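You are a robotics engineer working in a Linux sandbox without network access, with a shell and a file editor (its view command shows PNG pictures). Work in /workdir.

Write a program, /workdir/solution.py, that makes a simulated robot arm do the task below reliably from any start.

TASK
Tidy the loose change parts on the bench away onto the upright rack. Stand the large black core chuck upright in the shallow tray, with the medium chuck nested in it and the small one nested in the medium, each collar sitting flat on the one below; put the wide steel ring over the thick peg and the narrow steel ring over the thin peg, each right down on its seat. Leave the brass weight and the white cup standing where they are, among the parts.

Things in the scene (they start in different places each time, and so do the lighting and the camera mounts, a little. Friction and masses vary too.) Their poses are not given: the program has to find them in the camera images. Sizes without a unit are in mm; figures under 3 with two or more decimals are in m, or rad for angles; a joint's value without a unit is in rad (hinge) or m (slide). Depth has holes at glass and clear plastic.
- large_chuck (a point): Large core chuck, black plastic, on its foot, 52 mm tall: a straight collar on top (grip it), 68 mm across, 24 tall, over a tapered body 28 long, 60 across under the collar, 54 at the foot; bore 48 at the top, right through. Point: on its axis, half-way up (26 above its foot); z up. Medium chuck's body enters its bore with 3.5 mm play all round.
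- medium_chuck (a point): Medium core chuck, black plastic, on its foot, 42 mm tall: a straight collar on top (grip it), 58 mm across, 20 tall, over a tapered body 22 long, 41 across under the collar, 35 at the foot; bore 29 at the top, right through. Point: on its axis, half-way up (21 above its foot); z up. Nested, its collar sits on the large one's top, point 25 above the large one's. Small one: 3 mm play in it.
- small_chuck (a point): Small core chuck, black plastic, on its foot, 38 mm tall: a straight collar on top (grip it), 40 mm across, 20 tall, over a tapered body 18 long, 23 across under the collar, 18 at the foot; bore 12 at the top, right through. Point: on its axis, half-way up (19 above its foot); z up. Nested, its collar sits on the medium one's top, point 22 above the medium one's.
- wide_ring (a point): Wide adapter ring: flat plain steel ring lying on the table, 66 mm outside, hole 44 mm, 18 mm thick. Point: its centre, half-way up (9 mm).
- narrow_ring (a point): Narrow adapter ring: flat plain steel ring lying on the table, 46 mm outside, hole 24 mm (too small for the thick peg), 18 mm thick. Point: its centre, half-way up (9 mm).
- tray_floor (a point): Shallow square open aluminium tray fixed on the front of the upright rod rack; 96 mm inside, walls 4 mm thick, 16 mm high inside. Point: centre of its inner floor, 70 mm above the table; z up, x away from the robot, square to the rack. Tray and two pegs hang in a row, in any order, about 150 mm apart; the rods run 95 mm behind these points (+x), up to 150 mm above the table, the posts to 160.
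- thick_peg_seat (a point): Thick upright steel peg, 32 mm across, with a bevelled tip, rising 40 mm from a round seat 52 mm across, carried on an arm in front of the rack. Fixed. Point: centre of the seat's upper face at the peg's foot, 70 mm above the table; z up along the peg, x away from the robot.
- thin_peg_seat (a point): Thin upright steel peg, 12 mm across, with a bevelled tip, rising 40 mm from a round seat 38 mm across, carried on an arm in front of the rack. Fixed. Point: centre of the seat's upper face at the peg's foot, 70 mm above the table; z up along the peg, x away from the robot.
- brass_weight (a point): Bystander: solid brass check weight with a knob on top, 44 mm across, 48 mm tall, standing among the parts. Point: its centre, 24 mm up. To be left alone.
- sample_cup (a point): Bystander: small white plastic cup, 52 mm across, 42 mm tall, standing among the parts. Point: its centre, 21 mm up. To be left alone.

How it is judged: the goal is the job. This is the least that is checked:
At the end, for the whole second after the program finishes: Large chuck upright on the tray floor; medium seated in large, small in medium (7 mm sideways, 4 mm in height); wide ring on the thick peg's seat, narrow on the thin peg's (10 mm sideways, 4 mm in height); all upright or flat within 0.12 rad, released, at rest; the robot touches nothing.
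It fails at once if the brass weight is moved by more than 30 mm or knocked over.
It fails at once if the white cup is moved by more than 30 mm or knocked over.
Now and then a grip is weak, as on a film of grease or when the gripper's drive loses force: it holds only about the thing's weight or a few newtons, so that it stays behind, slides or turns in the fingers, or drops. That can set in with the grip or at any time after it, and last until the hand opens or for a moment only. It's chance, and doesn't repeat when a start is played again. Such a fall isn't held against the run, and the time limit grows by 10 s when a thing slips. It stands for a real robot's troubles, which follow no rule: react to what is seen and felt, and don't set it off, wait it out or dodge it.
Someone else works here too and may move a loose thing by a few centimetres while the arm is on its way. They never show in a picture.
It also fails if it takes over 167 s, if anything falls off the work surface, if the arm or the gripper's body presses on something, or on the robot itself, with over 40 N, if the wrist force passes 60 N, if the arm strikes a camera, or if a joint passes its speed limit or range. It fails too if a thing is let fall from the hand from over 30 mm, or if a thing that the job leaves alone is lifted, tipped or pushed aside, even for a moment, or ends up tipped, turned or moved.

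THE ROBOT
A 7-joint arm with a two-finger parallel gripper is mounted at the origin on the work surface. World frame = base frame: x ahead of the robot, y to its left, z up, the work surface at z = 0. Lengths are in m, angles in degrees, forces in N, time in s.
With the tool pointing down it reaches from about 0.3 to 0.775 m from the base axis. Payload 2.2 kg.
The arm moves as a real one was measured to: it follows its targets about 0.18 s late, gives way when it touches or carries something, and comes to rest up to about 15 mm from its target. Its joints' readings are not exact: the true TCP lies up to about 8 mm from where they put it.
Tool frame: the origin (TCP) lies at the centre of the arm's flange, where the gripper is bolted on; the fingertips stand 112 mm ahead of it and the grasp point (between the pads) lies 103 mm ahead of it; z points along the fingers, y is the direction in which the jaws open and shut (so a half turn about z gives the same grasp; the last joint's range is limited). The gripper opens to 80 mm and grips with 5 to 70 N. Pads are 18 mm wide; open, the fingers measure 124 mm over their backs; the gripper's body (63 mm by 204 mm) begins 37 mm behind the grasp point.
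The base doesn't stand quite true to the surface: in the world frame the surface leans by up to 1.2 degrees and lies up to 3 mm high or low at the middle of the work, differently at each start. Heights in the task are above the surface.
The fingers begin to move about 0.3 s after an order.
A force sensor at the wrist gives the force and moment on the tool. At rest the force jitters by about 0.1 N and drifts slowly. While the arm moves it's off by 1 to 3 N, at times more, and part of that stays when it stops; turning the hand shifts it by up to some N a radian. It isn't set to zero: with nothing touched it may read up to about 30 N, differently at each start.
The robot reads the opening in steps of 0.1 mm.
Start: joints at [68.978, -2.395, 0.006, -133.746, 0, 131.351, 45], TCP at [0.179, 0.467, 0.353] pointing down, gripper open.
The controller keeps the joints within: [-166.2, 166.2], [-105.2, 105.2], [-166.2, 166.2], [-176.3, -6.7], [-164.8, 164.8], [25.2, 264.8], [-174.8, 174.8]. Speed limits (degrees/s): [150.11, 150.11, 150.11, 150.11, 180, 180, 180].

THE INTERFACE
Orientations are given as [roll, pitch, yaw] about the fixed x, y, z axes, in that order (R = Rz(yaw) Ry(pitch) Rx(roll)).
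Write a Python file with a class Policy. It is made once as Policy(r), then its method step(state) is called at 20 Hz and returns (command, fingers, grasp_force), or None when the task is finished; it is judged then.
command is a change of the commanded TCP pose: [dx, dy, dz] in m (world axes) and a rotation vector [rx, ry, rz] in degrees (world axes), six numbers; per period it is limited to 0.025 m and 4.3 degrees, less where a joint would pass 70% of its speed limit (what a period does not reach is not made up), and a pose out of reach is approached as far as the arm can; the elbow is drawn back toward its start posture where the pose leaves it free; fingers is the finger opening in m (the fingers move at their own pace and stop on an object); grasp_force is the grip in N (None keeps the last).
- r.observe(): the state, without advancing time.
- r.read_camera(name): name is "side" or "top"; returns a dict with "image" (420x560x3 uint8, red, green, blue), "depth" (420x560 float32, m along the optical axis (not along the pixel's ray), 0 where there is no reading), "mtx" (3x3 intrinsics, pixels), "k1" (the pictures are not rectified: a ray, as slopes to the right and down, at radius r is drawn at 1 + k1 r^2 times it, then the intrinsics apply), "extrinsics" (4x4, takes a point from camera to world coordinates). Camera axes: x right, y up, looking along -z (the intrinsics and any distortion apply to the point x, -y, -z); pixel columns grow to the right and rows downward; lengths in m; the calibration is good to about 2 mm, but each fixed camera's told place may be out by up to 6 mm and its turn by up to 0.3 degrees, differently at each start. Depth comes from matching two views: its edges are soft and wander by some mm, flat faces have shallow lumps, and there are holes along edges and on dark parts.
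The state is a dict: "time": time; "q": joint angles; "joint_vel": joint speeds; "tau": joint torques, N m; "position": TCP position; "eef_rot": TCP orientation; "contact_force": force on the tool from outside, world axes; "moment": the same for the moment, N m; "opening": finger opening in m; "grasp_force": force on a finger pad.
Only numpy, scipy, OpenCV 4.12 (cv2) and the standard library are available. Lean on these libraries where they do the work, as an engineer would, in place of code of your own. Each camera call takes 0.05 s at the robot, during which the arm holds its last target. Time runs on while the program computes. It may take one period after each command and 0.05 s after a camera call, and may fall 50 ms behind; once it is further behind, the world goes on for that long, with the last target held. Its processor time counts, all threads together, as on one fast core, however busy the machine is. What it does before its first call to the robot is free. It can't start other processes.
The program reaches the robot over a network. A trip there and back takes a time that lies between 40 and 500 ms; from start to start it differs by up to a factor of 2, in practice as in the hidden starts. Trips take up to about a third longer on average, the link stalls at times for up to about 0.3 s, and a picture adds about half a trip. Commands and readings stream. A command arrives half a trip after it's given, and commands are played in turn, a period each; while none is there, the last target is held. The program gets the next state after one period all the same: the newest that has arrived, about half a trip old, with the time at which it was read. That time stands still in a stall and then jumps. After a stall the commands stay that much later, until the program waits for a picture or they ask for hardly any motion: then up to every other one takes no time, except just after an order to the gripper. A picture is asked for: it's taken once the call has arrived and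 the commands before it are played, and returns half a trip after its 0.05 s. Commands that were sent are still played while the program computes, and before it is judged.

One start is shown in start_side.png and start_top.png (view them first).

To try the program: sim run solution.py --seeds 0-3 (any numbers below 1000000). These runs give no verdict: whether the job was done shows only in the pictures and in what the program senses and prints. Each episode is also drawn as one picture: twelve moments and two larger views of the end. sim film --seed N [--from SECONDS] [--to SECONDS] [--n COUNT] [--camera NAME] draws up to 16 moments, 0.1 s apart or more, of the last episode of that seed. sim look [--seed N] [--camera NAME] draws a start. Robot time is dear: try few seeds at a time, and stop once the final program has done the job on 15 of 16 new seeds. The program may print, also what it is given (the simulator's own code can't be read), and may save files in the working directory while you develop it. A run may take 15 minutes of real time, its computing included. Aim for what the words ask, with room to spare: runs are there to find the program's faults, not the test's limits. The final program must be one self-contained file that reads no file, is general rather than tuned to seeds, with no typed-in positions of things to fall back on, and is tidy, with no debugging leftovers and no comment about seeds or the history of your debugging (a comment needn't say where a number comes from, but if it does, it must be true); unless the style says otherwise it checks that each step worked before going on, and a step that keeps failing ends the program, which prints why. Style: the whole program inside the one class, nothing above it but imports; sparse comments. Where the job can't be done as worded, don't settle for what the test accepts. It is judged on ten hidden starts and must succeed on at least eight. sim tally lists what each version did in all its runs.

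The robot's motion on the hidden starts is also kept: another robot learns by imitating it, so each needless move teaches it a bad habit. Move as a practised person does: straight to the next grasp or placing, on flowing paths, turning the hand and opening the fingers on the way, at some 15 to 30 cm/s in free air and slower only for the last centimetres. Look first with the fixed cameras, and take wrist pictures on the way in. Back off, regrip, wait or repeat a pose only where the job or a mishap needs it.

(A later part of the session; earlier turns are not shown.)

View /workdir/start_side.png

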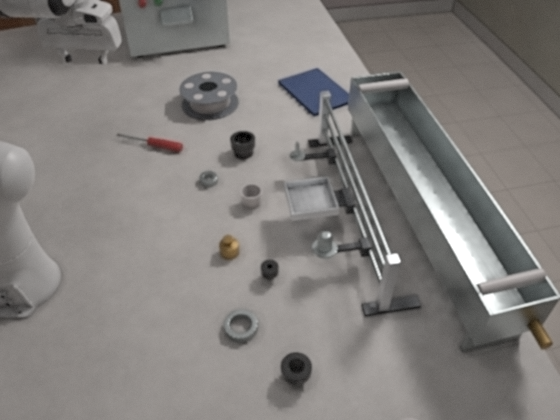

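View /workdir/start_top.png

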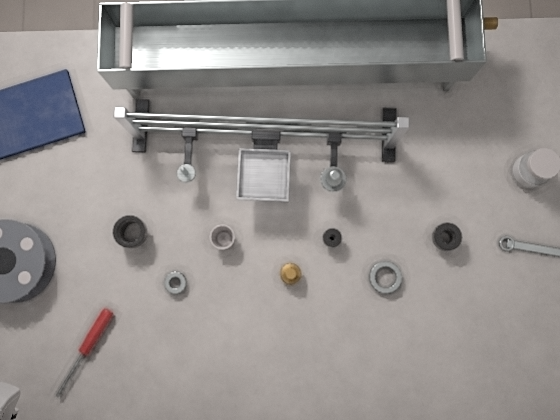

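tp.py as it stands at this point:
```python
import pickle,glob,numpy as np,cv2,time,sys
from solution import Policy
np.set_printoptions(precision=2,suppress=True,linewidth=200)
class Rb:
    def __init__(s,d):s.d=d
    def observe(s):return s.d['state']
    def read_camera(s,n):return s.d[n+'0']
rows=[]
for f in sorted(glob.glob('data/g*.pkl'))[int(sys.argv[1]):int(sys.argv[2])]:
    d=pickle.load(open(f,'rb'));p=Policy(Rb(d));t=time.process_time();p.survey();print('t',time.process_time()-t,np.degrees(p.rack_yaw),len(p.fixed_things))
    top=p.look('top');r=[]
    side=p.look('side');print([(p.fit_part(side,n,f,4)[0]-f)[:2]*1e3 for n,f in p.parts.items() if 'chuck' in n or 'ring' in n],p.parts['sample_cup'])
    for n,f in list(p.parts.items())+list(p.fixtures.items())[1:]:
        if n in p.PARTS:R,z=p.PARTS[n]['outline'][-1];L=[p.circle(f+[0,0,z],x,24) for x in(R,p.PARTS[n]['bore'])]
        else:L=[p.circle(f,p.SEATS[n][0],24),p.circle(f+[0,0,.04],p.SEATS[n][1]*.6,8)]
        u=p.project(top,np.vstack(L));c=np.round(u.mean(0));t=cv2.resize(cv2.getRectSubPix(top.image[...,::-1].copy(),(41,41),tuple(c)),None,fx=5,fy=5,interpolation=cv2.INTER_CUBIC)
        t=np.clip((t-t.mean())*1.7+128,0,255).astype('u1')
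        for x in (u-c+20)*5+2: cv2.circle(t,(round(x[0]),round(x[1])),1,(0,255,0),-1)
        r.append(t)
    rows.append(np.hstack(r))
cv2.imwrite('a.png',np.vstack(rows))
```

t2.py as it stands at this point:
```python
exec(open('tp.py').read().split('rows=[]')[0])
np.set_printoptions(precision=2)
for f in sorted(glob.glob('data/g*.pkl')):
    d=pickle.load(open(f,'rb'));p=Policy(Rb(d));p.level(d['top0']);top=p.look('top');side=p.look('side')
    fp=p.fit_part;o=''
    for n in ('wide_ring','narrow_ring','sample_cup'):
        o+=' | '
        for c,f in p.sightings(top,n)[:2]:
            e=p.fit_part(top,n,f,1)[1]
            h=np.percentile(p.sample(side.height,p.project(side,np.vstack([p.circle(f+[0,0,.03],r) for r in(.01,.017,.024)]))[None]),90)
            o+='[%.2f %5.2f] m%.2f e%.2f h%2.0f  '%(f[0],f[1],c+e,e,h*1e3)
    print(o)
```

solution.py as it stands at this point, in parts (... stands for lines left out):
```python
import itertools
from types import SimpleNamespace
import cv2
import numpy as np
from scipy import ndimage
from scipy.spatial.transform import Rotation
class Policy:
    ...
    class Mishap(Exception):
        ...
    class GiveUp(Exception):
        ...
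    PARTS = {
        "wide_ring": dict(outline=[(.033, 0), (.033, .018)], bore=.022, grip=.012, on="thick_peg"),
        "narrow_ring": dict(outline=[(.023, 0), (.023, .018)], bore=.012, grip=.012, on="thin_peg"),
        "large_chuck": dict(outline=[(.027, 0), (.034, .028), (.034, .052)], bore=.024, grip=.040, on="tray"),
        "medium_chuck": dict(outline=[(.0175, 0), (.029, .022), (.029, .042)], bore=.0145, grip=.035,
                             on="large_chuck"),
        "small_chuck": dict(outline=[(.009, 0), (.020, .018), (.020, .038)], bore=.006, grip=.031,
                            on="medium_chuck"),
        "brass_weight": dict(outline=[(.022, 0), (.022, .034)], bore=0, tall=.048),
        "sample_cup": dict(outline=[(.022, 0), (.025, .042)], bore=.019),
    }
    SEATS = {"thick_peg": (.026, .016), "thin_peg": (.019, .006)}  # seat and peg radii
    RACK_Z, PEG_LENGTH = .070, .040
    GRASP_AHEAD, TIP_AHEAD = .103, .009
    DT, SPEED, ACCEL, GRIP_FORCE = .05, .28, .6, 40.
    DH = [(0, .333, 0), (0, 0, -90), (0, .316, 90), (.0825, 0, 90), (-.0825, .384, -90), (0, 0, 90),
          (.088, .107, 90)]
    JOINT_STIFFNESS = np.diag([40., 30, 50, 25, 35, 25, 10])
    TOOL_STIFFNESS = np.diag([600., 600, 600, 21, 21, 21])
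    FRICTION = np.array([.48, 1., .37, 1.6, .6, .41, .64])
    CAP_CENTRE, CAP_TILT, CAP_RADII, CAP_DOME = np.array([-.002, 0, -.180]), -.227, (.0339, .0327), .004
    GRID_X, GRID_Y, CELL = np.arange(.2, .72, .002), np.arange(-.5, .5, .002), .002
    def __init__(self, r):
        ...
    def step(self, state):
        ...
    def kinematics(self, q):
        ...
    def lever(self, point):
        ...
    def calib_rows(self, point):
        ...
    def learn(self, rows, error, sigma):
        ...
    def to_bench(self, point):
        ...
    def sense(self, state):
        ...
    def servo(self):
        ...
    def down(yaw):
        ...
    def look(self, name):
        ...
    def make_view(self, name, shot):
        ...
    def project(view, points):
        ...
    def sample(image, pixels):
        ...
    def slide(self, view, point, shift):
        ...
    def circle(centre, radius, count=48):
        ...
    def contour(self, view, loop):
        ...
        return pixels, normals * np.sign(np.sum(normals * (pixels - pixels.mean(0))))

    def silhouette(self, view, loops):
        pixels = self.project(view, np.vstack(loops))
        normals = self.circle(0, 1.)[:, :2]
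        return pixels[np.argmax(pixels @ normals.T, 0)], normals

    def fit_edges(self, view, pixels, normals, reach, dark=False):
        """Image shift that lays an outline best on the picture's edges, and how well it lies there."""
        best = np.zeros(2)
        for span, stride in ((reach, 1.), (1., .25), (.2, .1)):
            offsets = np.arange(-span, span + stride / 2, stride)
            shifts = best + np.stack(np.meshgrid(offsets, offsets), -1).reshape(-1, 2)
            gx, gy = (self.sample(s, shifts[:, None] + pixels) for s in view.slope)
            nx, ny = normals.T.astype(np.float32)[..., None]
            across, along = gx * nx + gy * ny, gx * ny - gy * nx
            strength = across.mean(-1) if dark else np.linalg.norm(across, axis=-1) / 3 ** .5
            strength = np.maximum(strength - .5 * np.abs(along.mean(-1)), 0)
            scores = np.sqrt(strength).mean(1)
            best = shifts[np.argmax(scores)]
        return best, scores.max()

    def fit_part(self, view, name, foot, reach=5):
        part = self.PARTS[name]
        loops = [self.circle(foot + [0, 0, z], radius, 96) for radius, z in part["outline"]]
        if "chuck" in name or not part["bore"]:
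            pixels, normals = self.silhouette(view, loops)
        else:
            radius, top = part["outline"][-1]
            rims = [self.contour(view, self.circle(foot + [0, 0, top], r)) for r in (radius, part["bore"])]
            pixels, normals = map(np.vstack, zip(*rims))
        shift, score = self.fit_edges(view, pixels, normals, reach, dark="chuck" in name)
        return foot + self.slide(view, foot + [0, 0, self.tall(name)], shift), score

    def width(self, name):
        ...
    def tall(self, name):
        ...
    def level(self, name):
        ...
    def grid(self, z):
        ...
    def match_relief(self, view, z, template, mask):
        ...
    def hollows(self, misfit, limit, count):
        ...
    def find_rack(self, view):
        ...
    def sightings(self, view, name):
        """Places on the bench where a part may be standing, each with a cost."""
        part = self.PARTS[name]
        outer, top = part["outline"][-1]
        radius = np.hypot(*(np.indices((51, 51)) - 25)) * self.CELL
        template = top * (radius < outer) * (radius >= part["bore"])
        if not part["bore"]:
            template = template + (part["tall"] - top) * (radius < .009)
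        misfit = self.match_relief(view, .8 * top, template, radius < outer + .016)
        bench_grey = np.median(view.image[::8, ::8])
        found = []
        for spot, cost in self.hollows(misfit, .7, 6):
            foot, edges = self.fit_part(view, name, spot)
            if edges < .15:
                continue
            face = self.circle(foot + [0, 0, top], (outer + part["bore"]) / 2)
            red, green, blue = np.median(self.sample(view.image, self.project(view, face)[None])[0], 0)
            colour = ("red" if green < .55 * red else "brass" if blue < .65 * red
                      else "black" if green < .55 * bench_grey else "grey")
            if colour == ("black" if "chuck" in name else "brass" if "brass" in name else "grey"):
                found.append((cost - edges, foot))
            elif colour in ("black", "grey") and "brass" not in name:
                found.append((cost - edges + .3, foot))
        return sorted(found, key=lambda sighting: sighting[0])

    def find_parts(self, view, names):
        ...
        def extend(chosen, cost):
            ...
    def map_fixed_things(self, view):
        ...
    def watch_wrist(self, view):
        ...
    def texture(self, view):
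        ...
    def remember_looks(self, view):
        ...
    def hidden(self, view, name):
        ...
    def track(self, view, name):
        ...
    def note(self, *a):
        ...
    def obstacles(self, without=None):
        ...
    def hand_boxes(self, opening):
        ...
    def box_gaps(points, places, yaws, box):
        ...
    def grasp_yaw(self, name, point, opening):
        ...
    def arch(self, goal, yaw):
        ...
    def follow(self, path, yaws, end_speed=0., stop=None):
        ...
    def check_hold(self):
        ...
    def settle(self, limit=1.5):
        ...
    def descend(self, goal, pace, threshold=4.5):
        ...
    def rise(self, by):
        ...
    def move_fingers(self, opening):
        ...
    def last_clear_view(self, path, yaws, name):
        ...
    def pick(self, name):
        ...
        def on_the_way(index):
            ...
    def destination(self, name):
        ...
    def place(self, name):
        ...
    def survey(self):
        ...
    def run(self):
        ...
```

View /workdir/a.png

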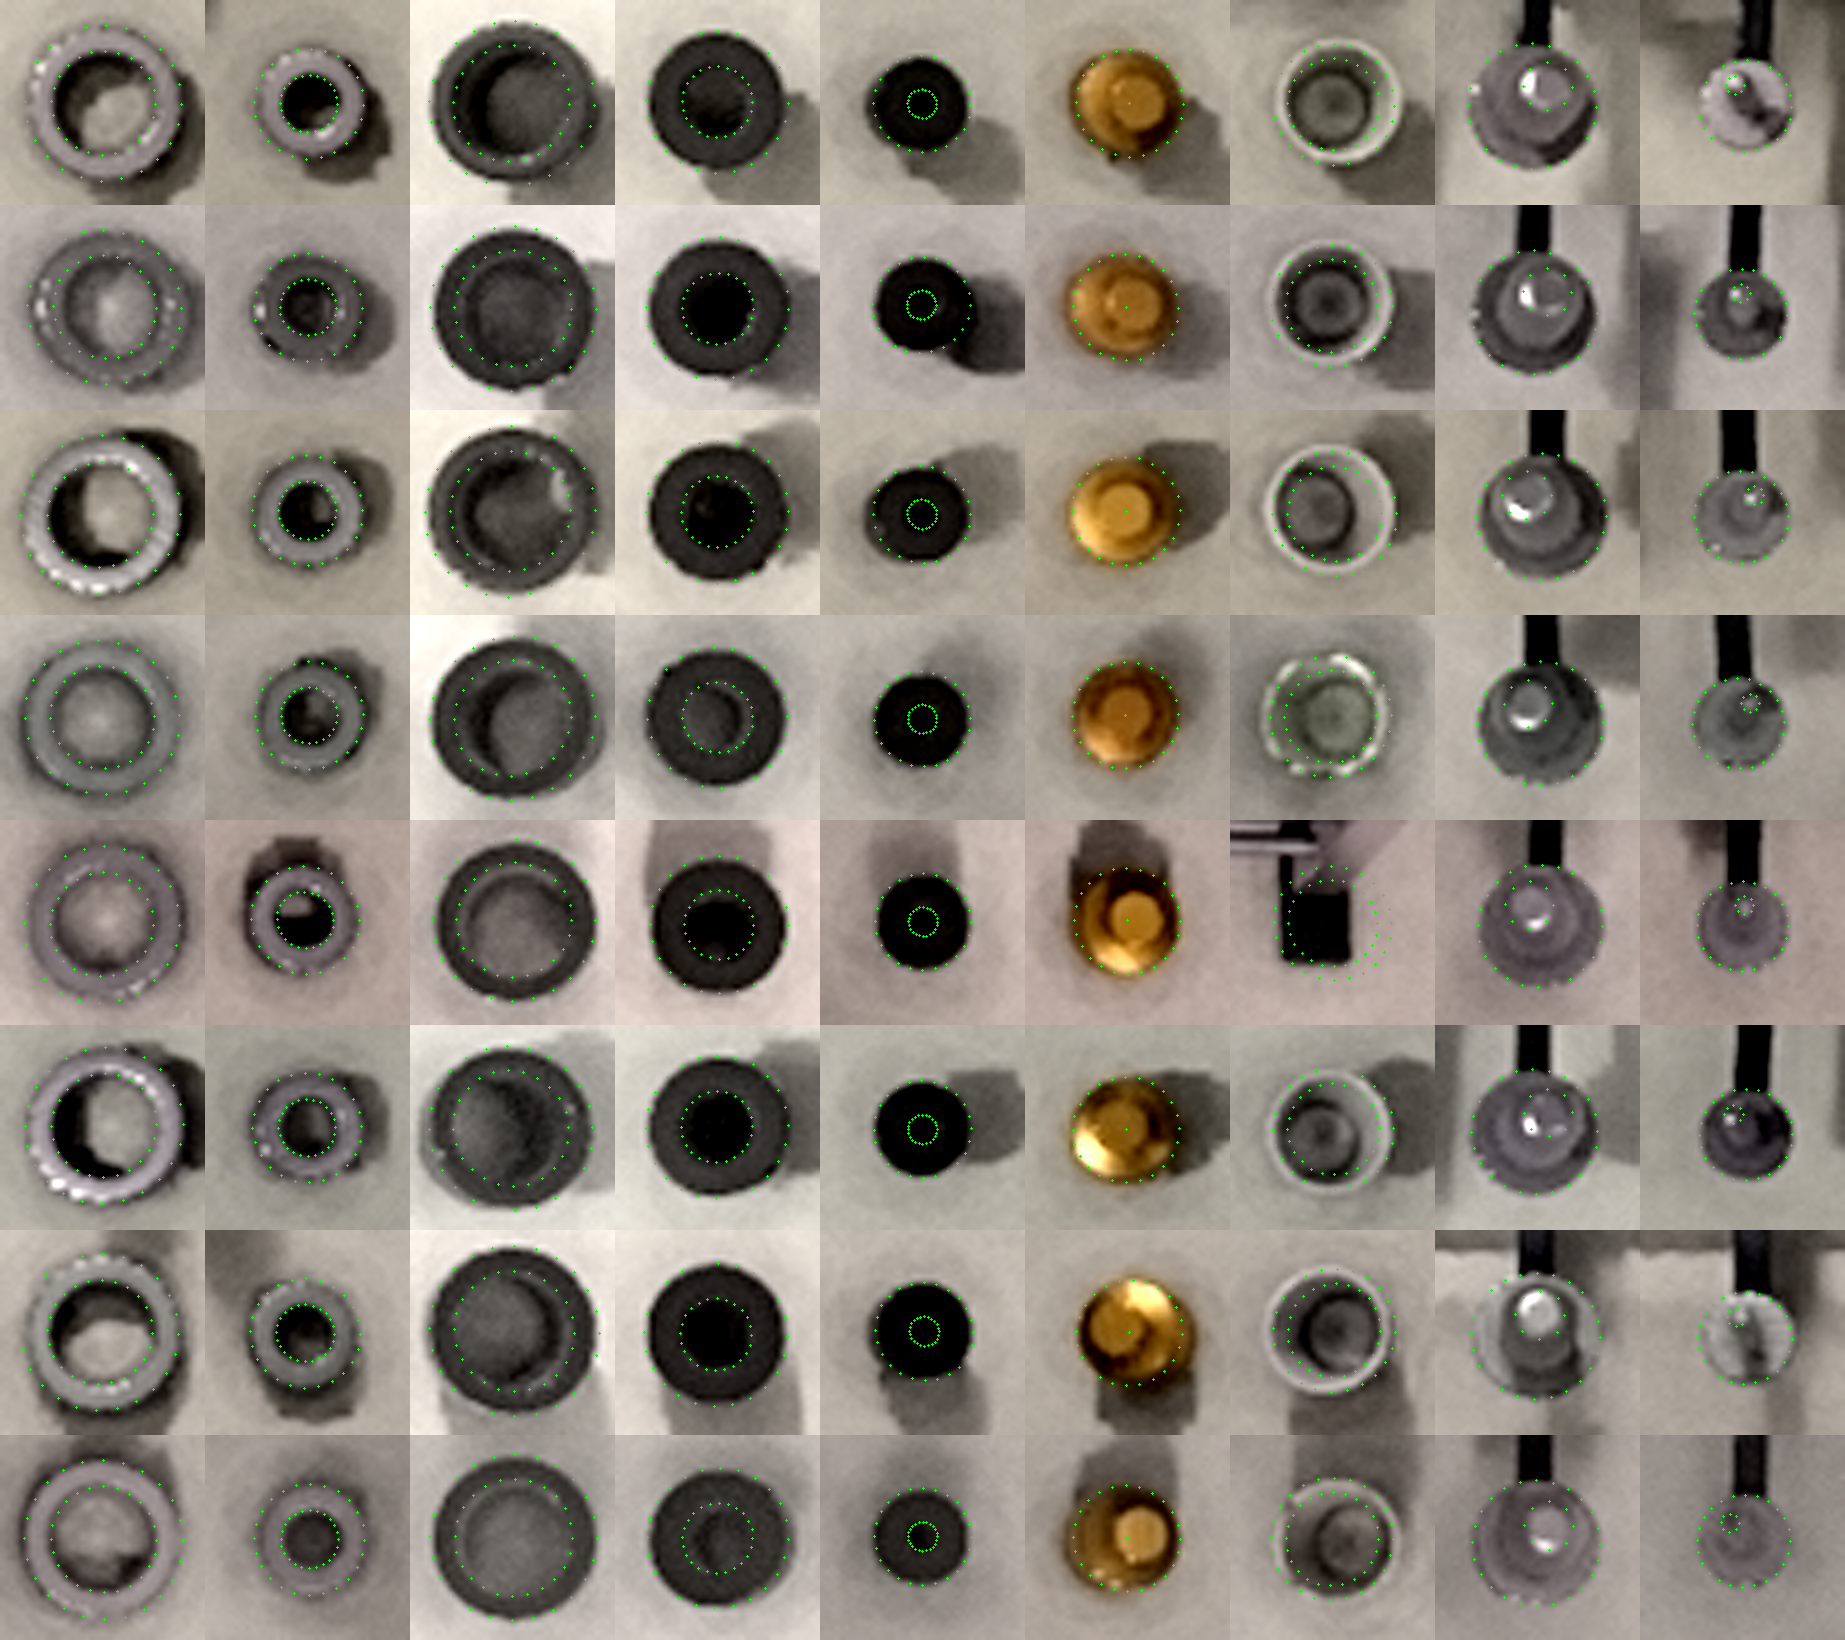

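```bash
cd /workdir; python3 - <<'E'
s=open('solution.py').read()
s=s.replace('''            pixels, normals = map(np.vstack, zip(*rims))
''','''            lean = self.project(view, foot) - self.project(view, foot + [0, 0, top])
            for (pixels, normals), side in zip(rims[:], (1, -1)):
                shown = side * normals @ lean > .8
                rims.append((pixels[shown] + lean, normals[shown]))
            pixels, normals = map(np.vstack, zip(*rims))
''')
s=s.replace("outline=[(.022, 0), (.025, .042)], bore=.019","outline=[(.022, 0), (.026, .042)], bore=.0235, hollow=.018")
s=s.replace('''(radius >= part["bore"])
''','''(radius >= part.get("hollow", part["bore"]))
''')
open('solution.py','w').write(s)
E
python3 tp.py 0 32 | grep -v '^t' | sed 's/array//g' | awk '{$1=$1};1' | cut -c1-150; python3 -c "
import cv2,numpy as np
a=cv2.imread('a.png');r=[np.hstack([a[i*205:(i+1)*205,j*205:(j+1)*205] for j in(0,1,7,8)]) for i in range(32)]
cv2.imwrite('b.png',cv2.resize(np.vstack([np.hstack((r+r)[i:i+3]) for i in range(0,33,3)]),None,fx=.8,fy=.8,interpolation=cv2.INTER_AREA))"
```

View /workdir/b.png

```text
[([-1.11, -1.43]), ([ 0.49, -1.03]), ([0.51, 0.73]), ([-0.25, -0.24]), ([-0.66, -1.88])] [ 0.52 -0.11 0. ]
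[([ 0.92, -3.63]), ([ 0.52, -2.69]), ([0.44, 1.09]), ([-0.24, 0.05]), ([-0.06, -0.41])] [0.44 0. 0. ]
[([-5.19, 8.78]), ([-0.39, 0.74]), ([-0.04, -0.38]), ([-0.73, 0.65]), ([ 1.1 , -0.01])] [ 0.43 -0.23 0. ]
[([-2.16, 2.59]), ([-1.44, -2.48]), ([ 0.67, -3.85]), ([-0.18, 0.04]), ([-1.25, 0.04])] [0.44 0.23 0. ]
[([ 1.36, -2.1 ]), ([3.31, 2.64]), ([-1.48, -0.3 ]), ([ 0.32, -0.05]), ([0., 0.])] [0.54 0.33 0. ]
[([-4.45, 8.94]), ([0.78, 0.39]), ([ 1.32, -1.37]), ([-1.89, -0.07]), ([-0.05, 1.07])] [ 0.52 -0.11 0. ]
[([-1.91, -2.16]), ([-0.73, 2.52]), ([ 0.19, -0.04]), ([0., 0.]), ([0.42, 0.95])] [0.43 0.23 0. ]
[([-1.57, 0.8 ]), ([-0.5 , -1.74]), ([ 0.11, -0.86]), ([1.7 , 0.83]), ([-0.86, -0.14])] [0.45 0.22 0. ]
[([-2.38, -2.43]), ([ 3.28, -1.68]), ([ 0.16, -0.52]), ([-0.82, 1.8 ]), ([0.03, 0.29])] [ 0.53 -0.1 0. ]
[([ 0.22, -7.02]), ([1.13, 2.43]), ([0., 0.]), ([-0.64, -0.24]), ([0., 0.])] [0.51 0.33 0. ]
[([ -6.91, -10.38]), ([0.58, 2.08]), ([2.2 , 0.39]), ([ 0.26, -0.05]), ([-0.23, 0.04])] [ 0.51 -0.34 0. ]
[([-0.34, -0.57]), ([0., 0.]), ([0.04, 0.26]), ([ 0.25, -0.38]), ([-1.8 , 0.82])] [ 0.53 -0.34 0. ]
[([3.03, 0.33]), ([ 0.72, -2.04]), ([ 1.32, -0.04]), ([-0.23, 0.06]), ([-1.29, -1.18])] [ 0.51 -0.31 0. ]
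[([ 0.15, -3.28]), ([0.41, 2.47]), ([-0.23, 0.05]), ([ 0.55, -0.69]), ([-0.06, 2.24])] [ 0.44 -0. 0. ]
[([10.65, -3.22]), ([0.79, 4.78]), ([ 0.09, -1.11]), ([ 0.32, -0.45]), ([-0.58, 0.13])] [0.44 0.01 0. ]
[([0.43, 3.21]), ([-1.01, 0.95]), ([0.07, 0.42]), ([-2.97, 1.45]), ([-0.04, -0.36])] [ 0.43 -0.2 0. ]
[([-4.38, 2.35]), ([-1.12, -3.58]), ([-0.65, -0.14]), ([1.47, 1.95]), ([-0.2 , -1.91])] [ 0.45 -0.23 0. ]
[([0., 0.]), ([1.06, 3.18]), ([ 0.24, -0.06]), ([0.27, 0.23]), ([-0.67, 0.84])] [0.53 0.1 0. ]
[([-3.88, 7.31]), ([-0.3 , -1.64]), ([0., 0.]), ([-0.44, 0.1 ]), ([ 0.13, -0.99])] [ 0.52 -0.1 0. ]
[([-1.55, 2.47]), ([0.87, 1.11]), ([-0.02, -0.22]), ([-0.28, -0.31]), ([0.53, 1.02])] [0.44 0.01 0. ]
[([-9.8 , -6.18]), ([-0.5 , 1.84]), ([ 0.02, -1.04]), ([ 0.38, -0.08]), ([-1.41, 1.65])] [ 0.44 -0.02 0. ]
[([10.59, 3.56]), ([ 0.08, -2.3 ]), ([-0.85, -0.07]), ([-0.1 , -0.62]), ([-0.04, 0.62])] [ 0.44 -0.21 0. ]
[([-0.65, -2.43]), ([-0.24, 2.88]), ([-0.04, -0.29]), ([0.17, 0.88]), ([-1.36, -0.14])] [ 0.52 -0.34 0. ]
[([2.35, 1.08]), ([-4.14, -0.25]), ([-0.25, -0.25]), ([-0.08, 0.69]), ([-2.04, 0.06])] [ 0.42 -0.22 0. ]
[([4.53, 9.7 ]), ([-0.78, -1.73]), ([ 0.25, -0.94]), ([0.31, 0.36]), ([-0.18, 0.37])] [ 0.51 -0.31 0. ]
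[([ 2.55, -1.91]), ([-0.57, 4.16]), ([ 0.43, -0.95]), ([0., 0.]), ([-0.72, 0.17])] [ 0.52 -0.33 0. ]
[([5.23, 1.33]), ([ 0.96, -0.59]), ([ 1.06, -0.28]), ([0., 0.]), ([-2.02, -0.08])] [ 0.43 -0.21 0. ]
[([-1.68, -1.08]), ([-0.05, -0.38]), ([0., 0.]), ([-0.12, -1.58]), ([1.45, 2.32])] [ 0.53 -0.33 0. ]
[([2.15, 1.85]), ([0.22, 3.65]), ([ 0.14, -0.42]), ([ 1.81, -0.68]), ([-1.3 , 0.54])] [0.52 0.13 0. ]
[([-0.23, 0.8 ]), ([-0.81, 0.16]), ([-0.29, -2.1 ]), ([-2.55, 2.37]), ([ 0.24, -0.05])] [ 0.53 -0.11 0. ]
[([ 2.62, -11.34]), ([1.53, 1.35]), ([ 0.24, -0.94]), ([0.97, 0.92]), ([0.05, 0.25])] [ 0.52 -0.34 0. ]
[([-11.49, -5.83]), ([-0.47, 1.69]), ([-0.22, 0.04]), ([-1.26, 0.63]), ([ 0.89, -2.13])] [ 0.54 -0.31 0. ]
```

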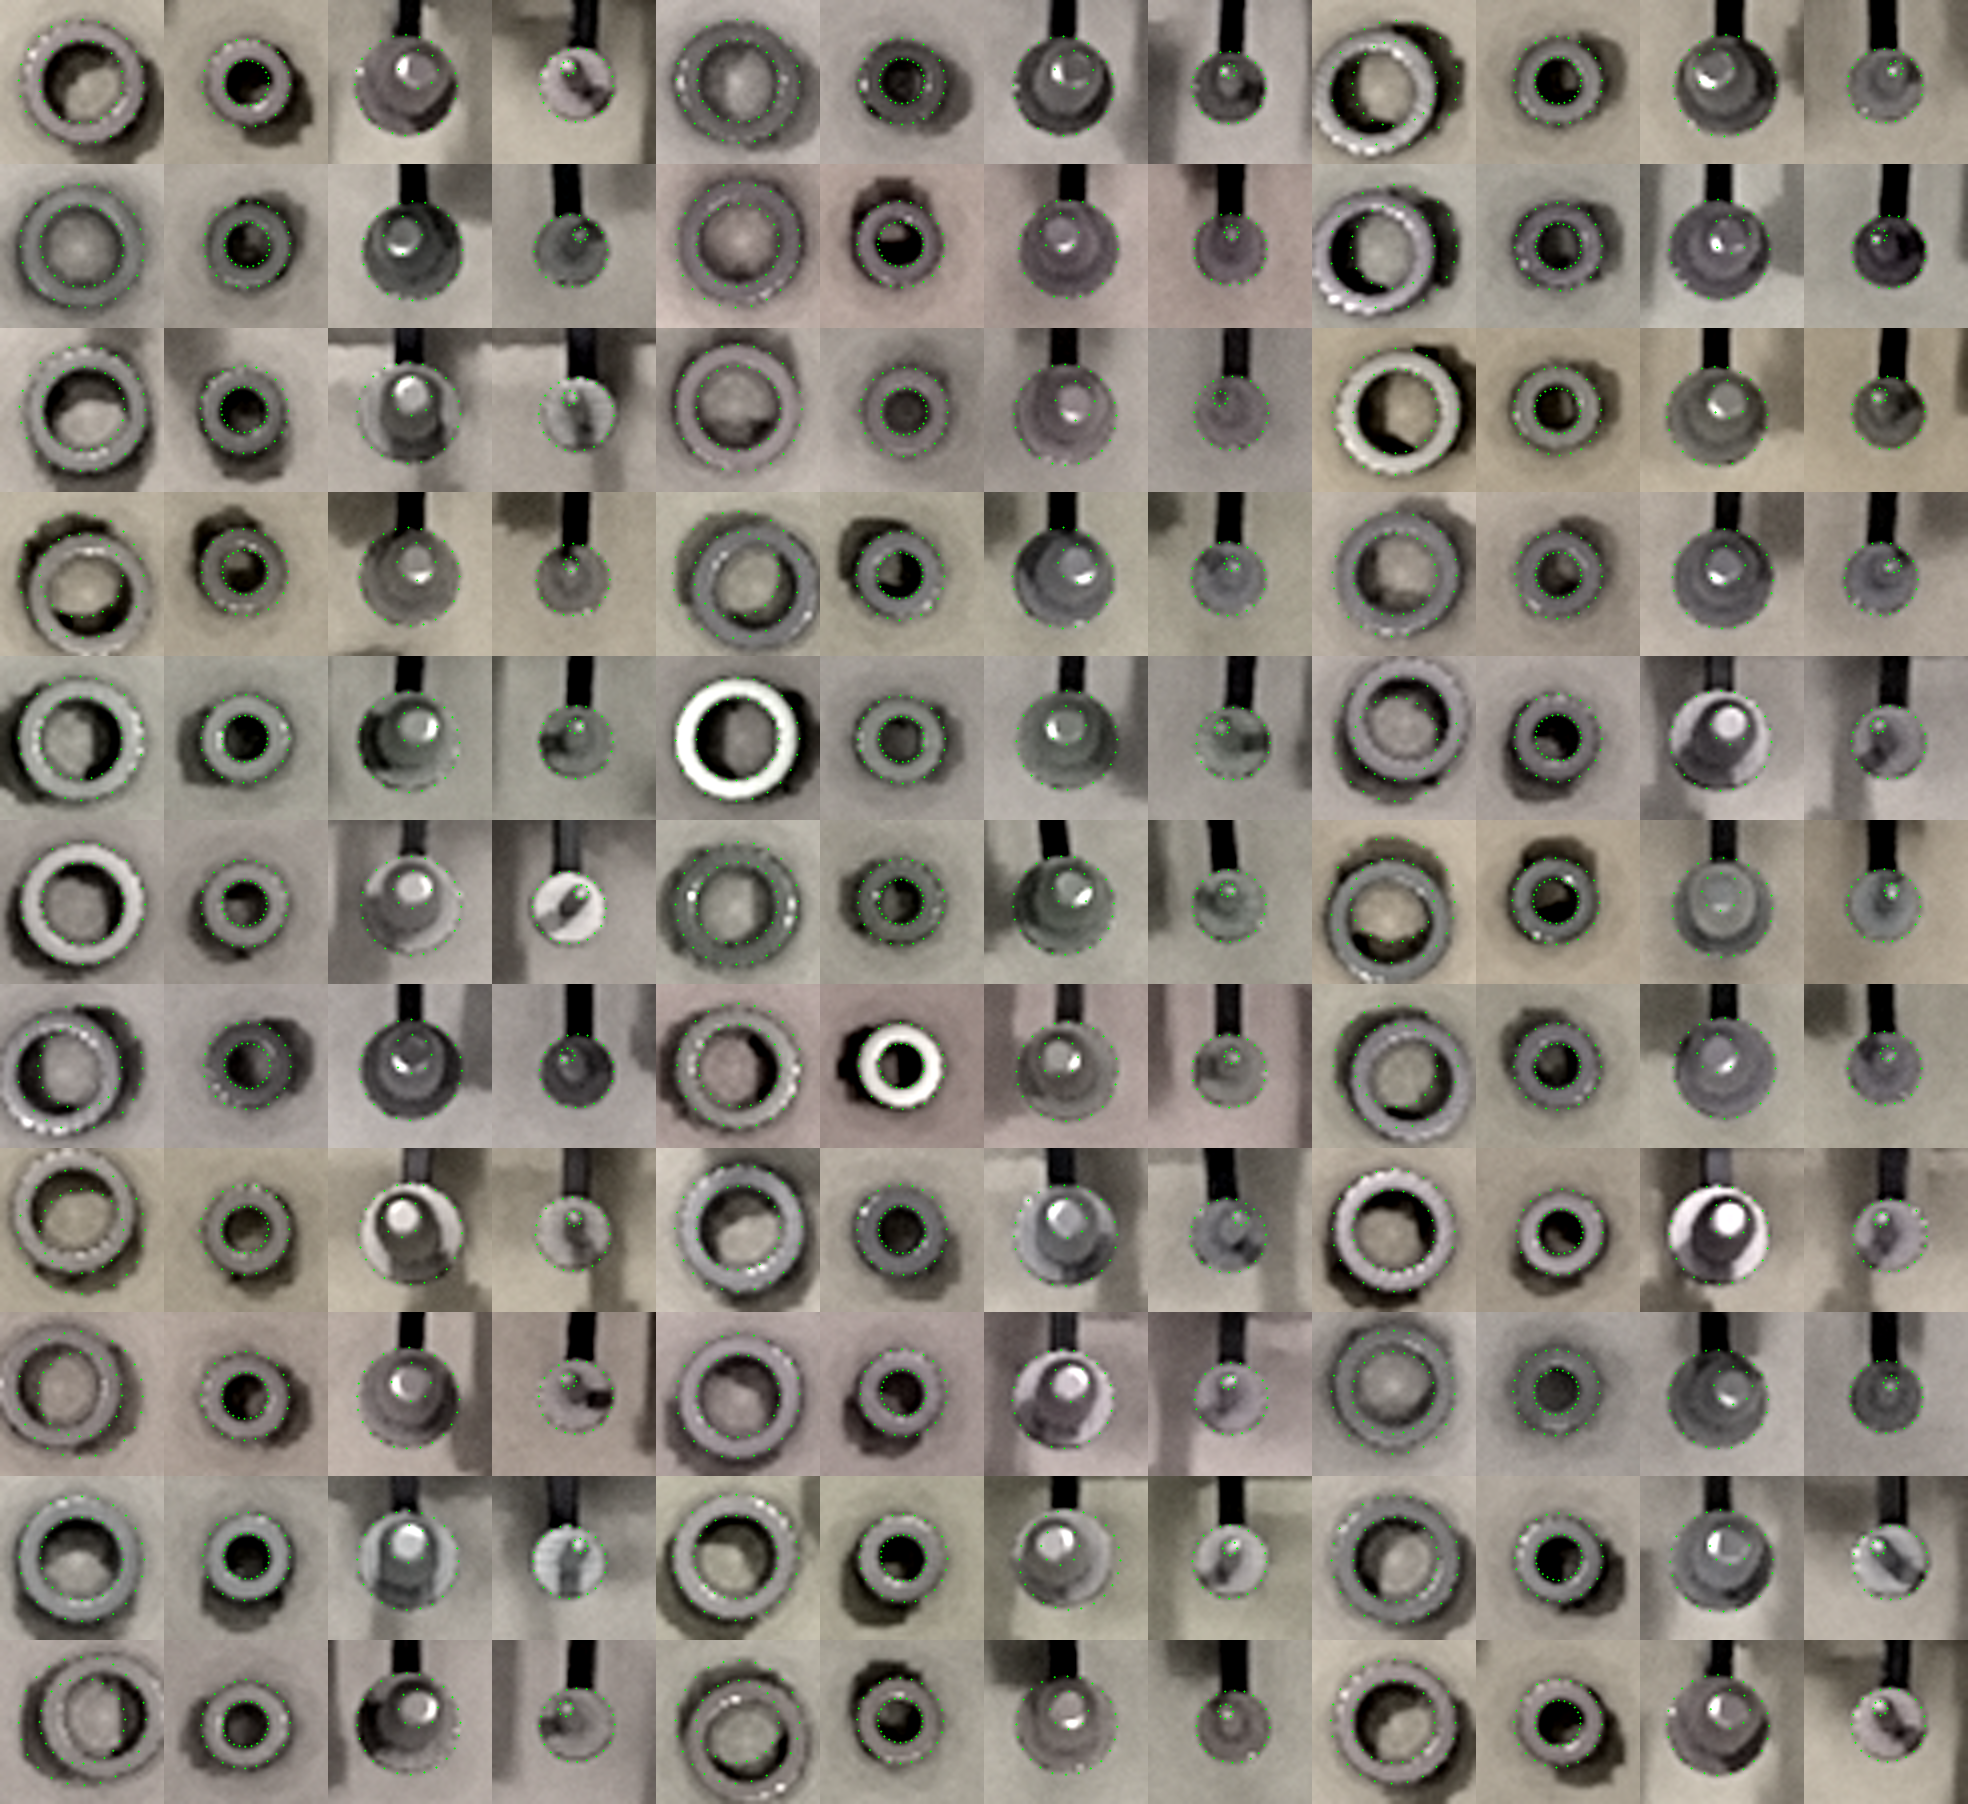

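```bash
cd /workdir; python3 - <<'E'
s=open('solution.py').read()
a=s.index("    def fit_edges");b=s.index("    def width")
s=s[:a]+'''    def fit_edges(self, view, pixels, normals, reach, dark=False, face=None):
        """Image shift that lays an outline best on the picture's edges, and how well it lies there.

        dark marks the edges known to be darker inside; face holds pixels that should be alike.
        """
        best = np.zeros(2)
        nx, ny = normals.T.astype(np.float32)[..., None]
        for span, stride in ((reach, 1.), (1., .25), (.2, .1)):
            offsets = np.arange(-span, span + stride / 2, stride)
            shifts = best + np.stack(np.meshgrid(offsets, offsets), -1).reshape(-1, 2)
            gx, gy = (self.sample(s, shifts[:, None] + pixels) for s in view.slope)
            across, along = gx * nx + gy * ny, (gx * ny - gy * nx).mean(-1)
            strength = np.where(dark, across.mean(-1), np.sqrt(np.mean(across ** 2, -1)))
            scores = np.sqrt(np.maximum(strength - .5 * abs(along), 0)).mean(1)
            if face is not None:
                tones = self.sample(view.tone, shifts[:, None] + face)
                scores -= abs(tones - tones.mean(1, keepdims=True)).mean((1, 2))
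            best = shifts[np.argmax(scores)]
        return best, scores.max()

    def fit_part(self, view, name, foot, reach=5):
        part = self.PARTS[name]
        radius, top = part["outline"][-1]
        centre = foot + [0, 0, top]
        if "ring" in name:
            outer, inner = (self.contour(view, self.circle(centre, r)) for r in (radius, part["bore"]))
            lean = self.project(view, foot) - self.project(view, centre)
            shown = outer[1] @ lean > .8
            pixels, normals = map(np.vstack, zip(inner, outer, (outer[0][shown] + lean, outer[1][shown])))
            face = np.vstack([self.circle(centre, r, 32) for r in (radius - .003, part["bore"] + .003)])
            fit = self.fit_edges(view, pixels, normals, reach, np.arange(len(pixels)) < len(inner[0]),
                                 self.project(view, face))
        else:
            loops = [self.circle(foot + [0, 0, z], r, 96) for r, z in part["outline"]]
            fit = self.fit_edges(view, *self.silhouette(view, loops), reach, dark="chuck" in name)
        return foot + self.slide(view, centre, fit[0]), fit[1]

'''+s[b:]
s=s.replace("edges < .15","edges < .1").replace("bore=.0235, hollow=.018","bore=.018").replace('part.get("hollow", part["bore"])','part["bore"]')
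open('solution.py','w').write(s)
E
cat > t3.sh <<'E'
python3 tp.py 0 32 | grep -v '^t' | sed 's/array//g' | awk '{$1=$1};1' | cut -c1-150; python3 -c "
import cv2,numpy as np
a=cv2.imread('a.png');r=[np.hstack([a[i*205:(i+1)*205,j*205:(j+1)*205] for j in(0,1)]) for i in range(32)]
cv2.imwrite('b.png',np.vstack([np.hstack((r+r)[i:i+4]) for i in range(0,32,4)]))"
E
bash t3.sh; python3 t2.py 2>&1 | tail -1
```

View /workdir/b.png

```text
[([-0.74, 0.49]), ([-0.92, 0.56]), ([0.51, 0.73]), ([-0.25, -0.24]), ([-0.66, -1.88])] [ 0.52 -0.11 0. ]
[([ 1.48, -3.32]), ([ 1.17, -1.2 ]), ([0.44, 1.09]), ([-0.24, 0.05]), ([-0.06, -0.41])] [0.45 0. 0. ]
[([-0.91, 0.17]), ([0.89, 0.76]), ([-0.04, -0.38]), ([-0.73, 0.65]), ([ 1.1 , -0.01])] [ 0.43 -0.23 0. ]
[([-1.95, 3.36]), ([ 0.26, -1.72]), ([ 0.67, -3.85]), ([-0.18, 0.04]), ([-1.25, 0.04])] [0.43 0.23 0. ]
[([ 0.91, -4.49]), ([2.64, 1.49]), ([-1.48, -0.3 ]), ([ 0.32, -0.05]), ([0., 0.])] [0.54 0.34 0. ]
[([-1.78, 0.03]), ([0.84, 0.72]), ([ 1.32, -1.37]), ([-1.89, -0.07]), ([-0.05, 1.07])] [ 0.52 -0.11 0. ]
[([-0.4 , -0.77]), ([-0.37, 0.78]), ([ 0.19, -0.04]), ([0., 0.]), ([0.42, 0.95])] [0.43 0.22 0. ]
[([-1.4 , 0.55]), ([ 1.38, -0.95]), ([ 0.11, -0.86]), ([1.7 , 0.83]), ([-0.86, -0.14])] [0.45 0.22 0. ]
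[([-1.16, 1.13]), ([ 1.73, -2.24]), ([ 0.16, -0.52]), ([-0.82, 1.8 ]), ([0.03, 0.29])] [ 0.52 -0.11 0. ]
[([-0.16, 1.06]), ([0.99, 1.72]), ([0., 0.]), ([-0.64, -0.24]), ([0., 0.])] [0.51 0.34 0. ]
[([ 0.21, -0.41]), ([0.32, 1.84]), ([2.2 , 0.39]), ([ 0.26, -0.05]), ([-0.23, 0.04])] [ 0.51 -0.34 0. ]
[([-1.66, -0.38]), ([-0.19, 0.32]), ([0.04, 0.26]), ([ 0.25, -0.38]), ([-1.8 , 0.82])] [ 0.52 -0.34 0. ]
[([3.15, 0.85]), ([ 0.11, -0.96]), ([ 1.32, -0.04]), ([-0.23, 0.06]), ([-1.29, -1.18])] [ 0.51 -0.31 0. ]
[([-0.18, -2.78]), ([0.66, 2.19]), ([-0.23, 0.05]), ([ 0.55, -0.69]), ([-0.06, 2.24])] [ 0.43 -0. 0. ]
[([0.13, 3.35]), ([0.46, 4.02]), ([ 0.09, -1.11]), ([ 0.32, -0.45]), ([-0.58, 0.13])] [0.44 0.01 0. ]
[([0.07, 3.02]), ([-1.3 , 1.31]), ([0.07, 0.42]), ([-2.97, 1.45]), ([-0.04, -0.36])] [ 0.44 -0.2 0. ]
[([-2.39, -2.76]), ([-1.02, -1.19]), ([-0.65, -0.14]), ([1.47, 1.95]), ([-0.2 , -1.91])] [ 0.44 -0.23 0. ]
[([0.45, 1.29]), ([0.45, 2.71]), ([ 0.24, -0.06]), ([0.27, 0.23]), ([-0.67, 0.84])] [0.53 0.1 0. ]
[([-0.51, -3.14]), ([ 0.43, -0.95]), ([0., 0.]), ([-0.44, 0.1 ]), ([ 0.13, -0.99])] [ 0.52 -0.1 0. ]
[([-0.72, 0.9 ]), ([0.89, 0.7 ]), ([-0.02, -0.22]), ([-0.28, -0.31]), ([0.53, 1.02])] [0.44 0.01 0. ]
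[([-2.13, 2.47]), ([-0.17, 2.29]), ([ 0.02, -1.04]), ([ 0.38, -0.08]), ([-1.41, 1.65])] [ 0.43 -0.01 0. ]
[([-0.83, -1.18]), ([-0.31, -2.4 ]), ([-0.85, -0.07]), ([-0.1 , -0.62]), ([-0.04, 0.62])] [ 0.44 -0.21 0. ]
[([-0.43, -1.11]), ([-0.05, 0.92]), ([-0.04, -0.29]), ([0.17, 0.88]), ([-1.36, -0.14])] [ 0.53 -0.35 0. ]
[([2.72, 2.25]), ([-3.88, -0.3 ]), ([-0.25, -0.25]), ([-0.08, 0.69]), ([-2.04, 0.06])] [ 0.43 -0.22 0. ]
[([ 0.18, -2. ]), ([-0.02, -1.88]), ([ 0.25, -0.94]), ([0.31, 0.36]), ([-0.18, 0.37])] [ 0.51 -0.31 0. ]
[([ 2.3 , -1.86]), ([-0.77, 3.05]), ([ 0.43, -0.95]), ([0., 0.]), ([-0.72, 0.17])] [ 0.52 -0.32 0. ]
[([1.49, 2.58]), ([ 1.72, -0.46]), ([ 1.06, -0.28]), ([0., 0.]), ([-2.02, -0.08])] [ 0.43 -0.2 0. ]
[([-1.41, -1.26]), ([-0.37, 0.08]), ([0., 0.]), ([-0.12, -1.58]), ([1.45, 2.32])] [ 0.53 -0.33 0. ]
[([1.29, 1.26]), ([0.08, 2.64]), ([ 0.14, -0.42]), ([ 1.81, -0.68]), ([-1.3 , 0.54])] [0.52 0.12 0. ]
[([-0.64, 2.83]), ([-0.68, 0.98]), ([-0.29, -2.1 ]), ([-2.55, 2.37]), ([ 0.24, -0.05])] [ 0.54 -0.12 0. ]
[([0.64, 0.59]), ([-0.18, 1.52]), ([ 0.24, -0.94]), ([0.97, 0.92]), ([0.05, 0.25])] [ 0.52 -0.34 0. ]
[([-0.88, 0.66]), ([-0.9 , 1.09]), ([-0.22, 0.04]), ([-1.26, 0.63]), ([ 0.89, -2.13])] [ 0.54 -0.31 0. ]
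TypeError: unsupported operand type(s) for +: 'dict' and 'str'
```

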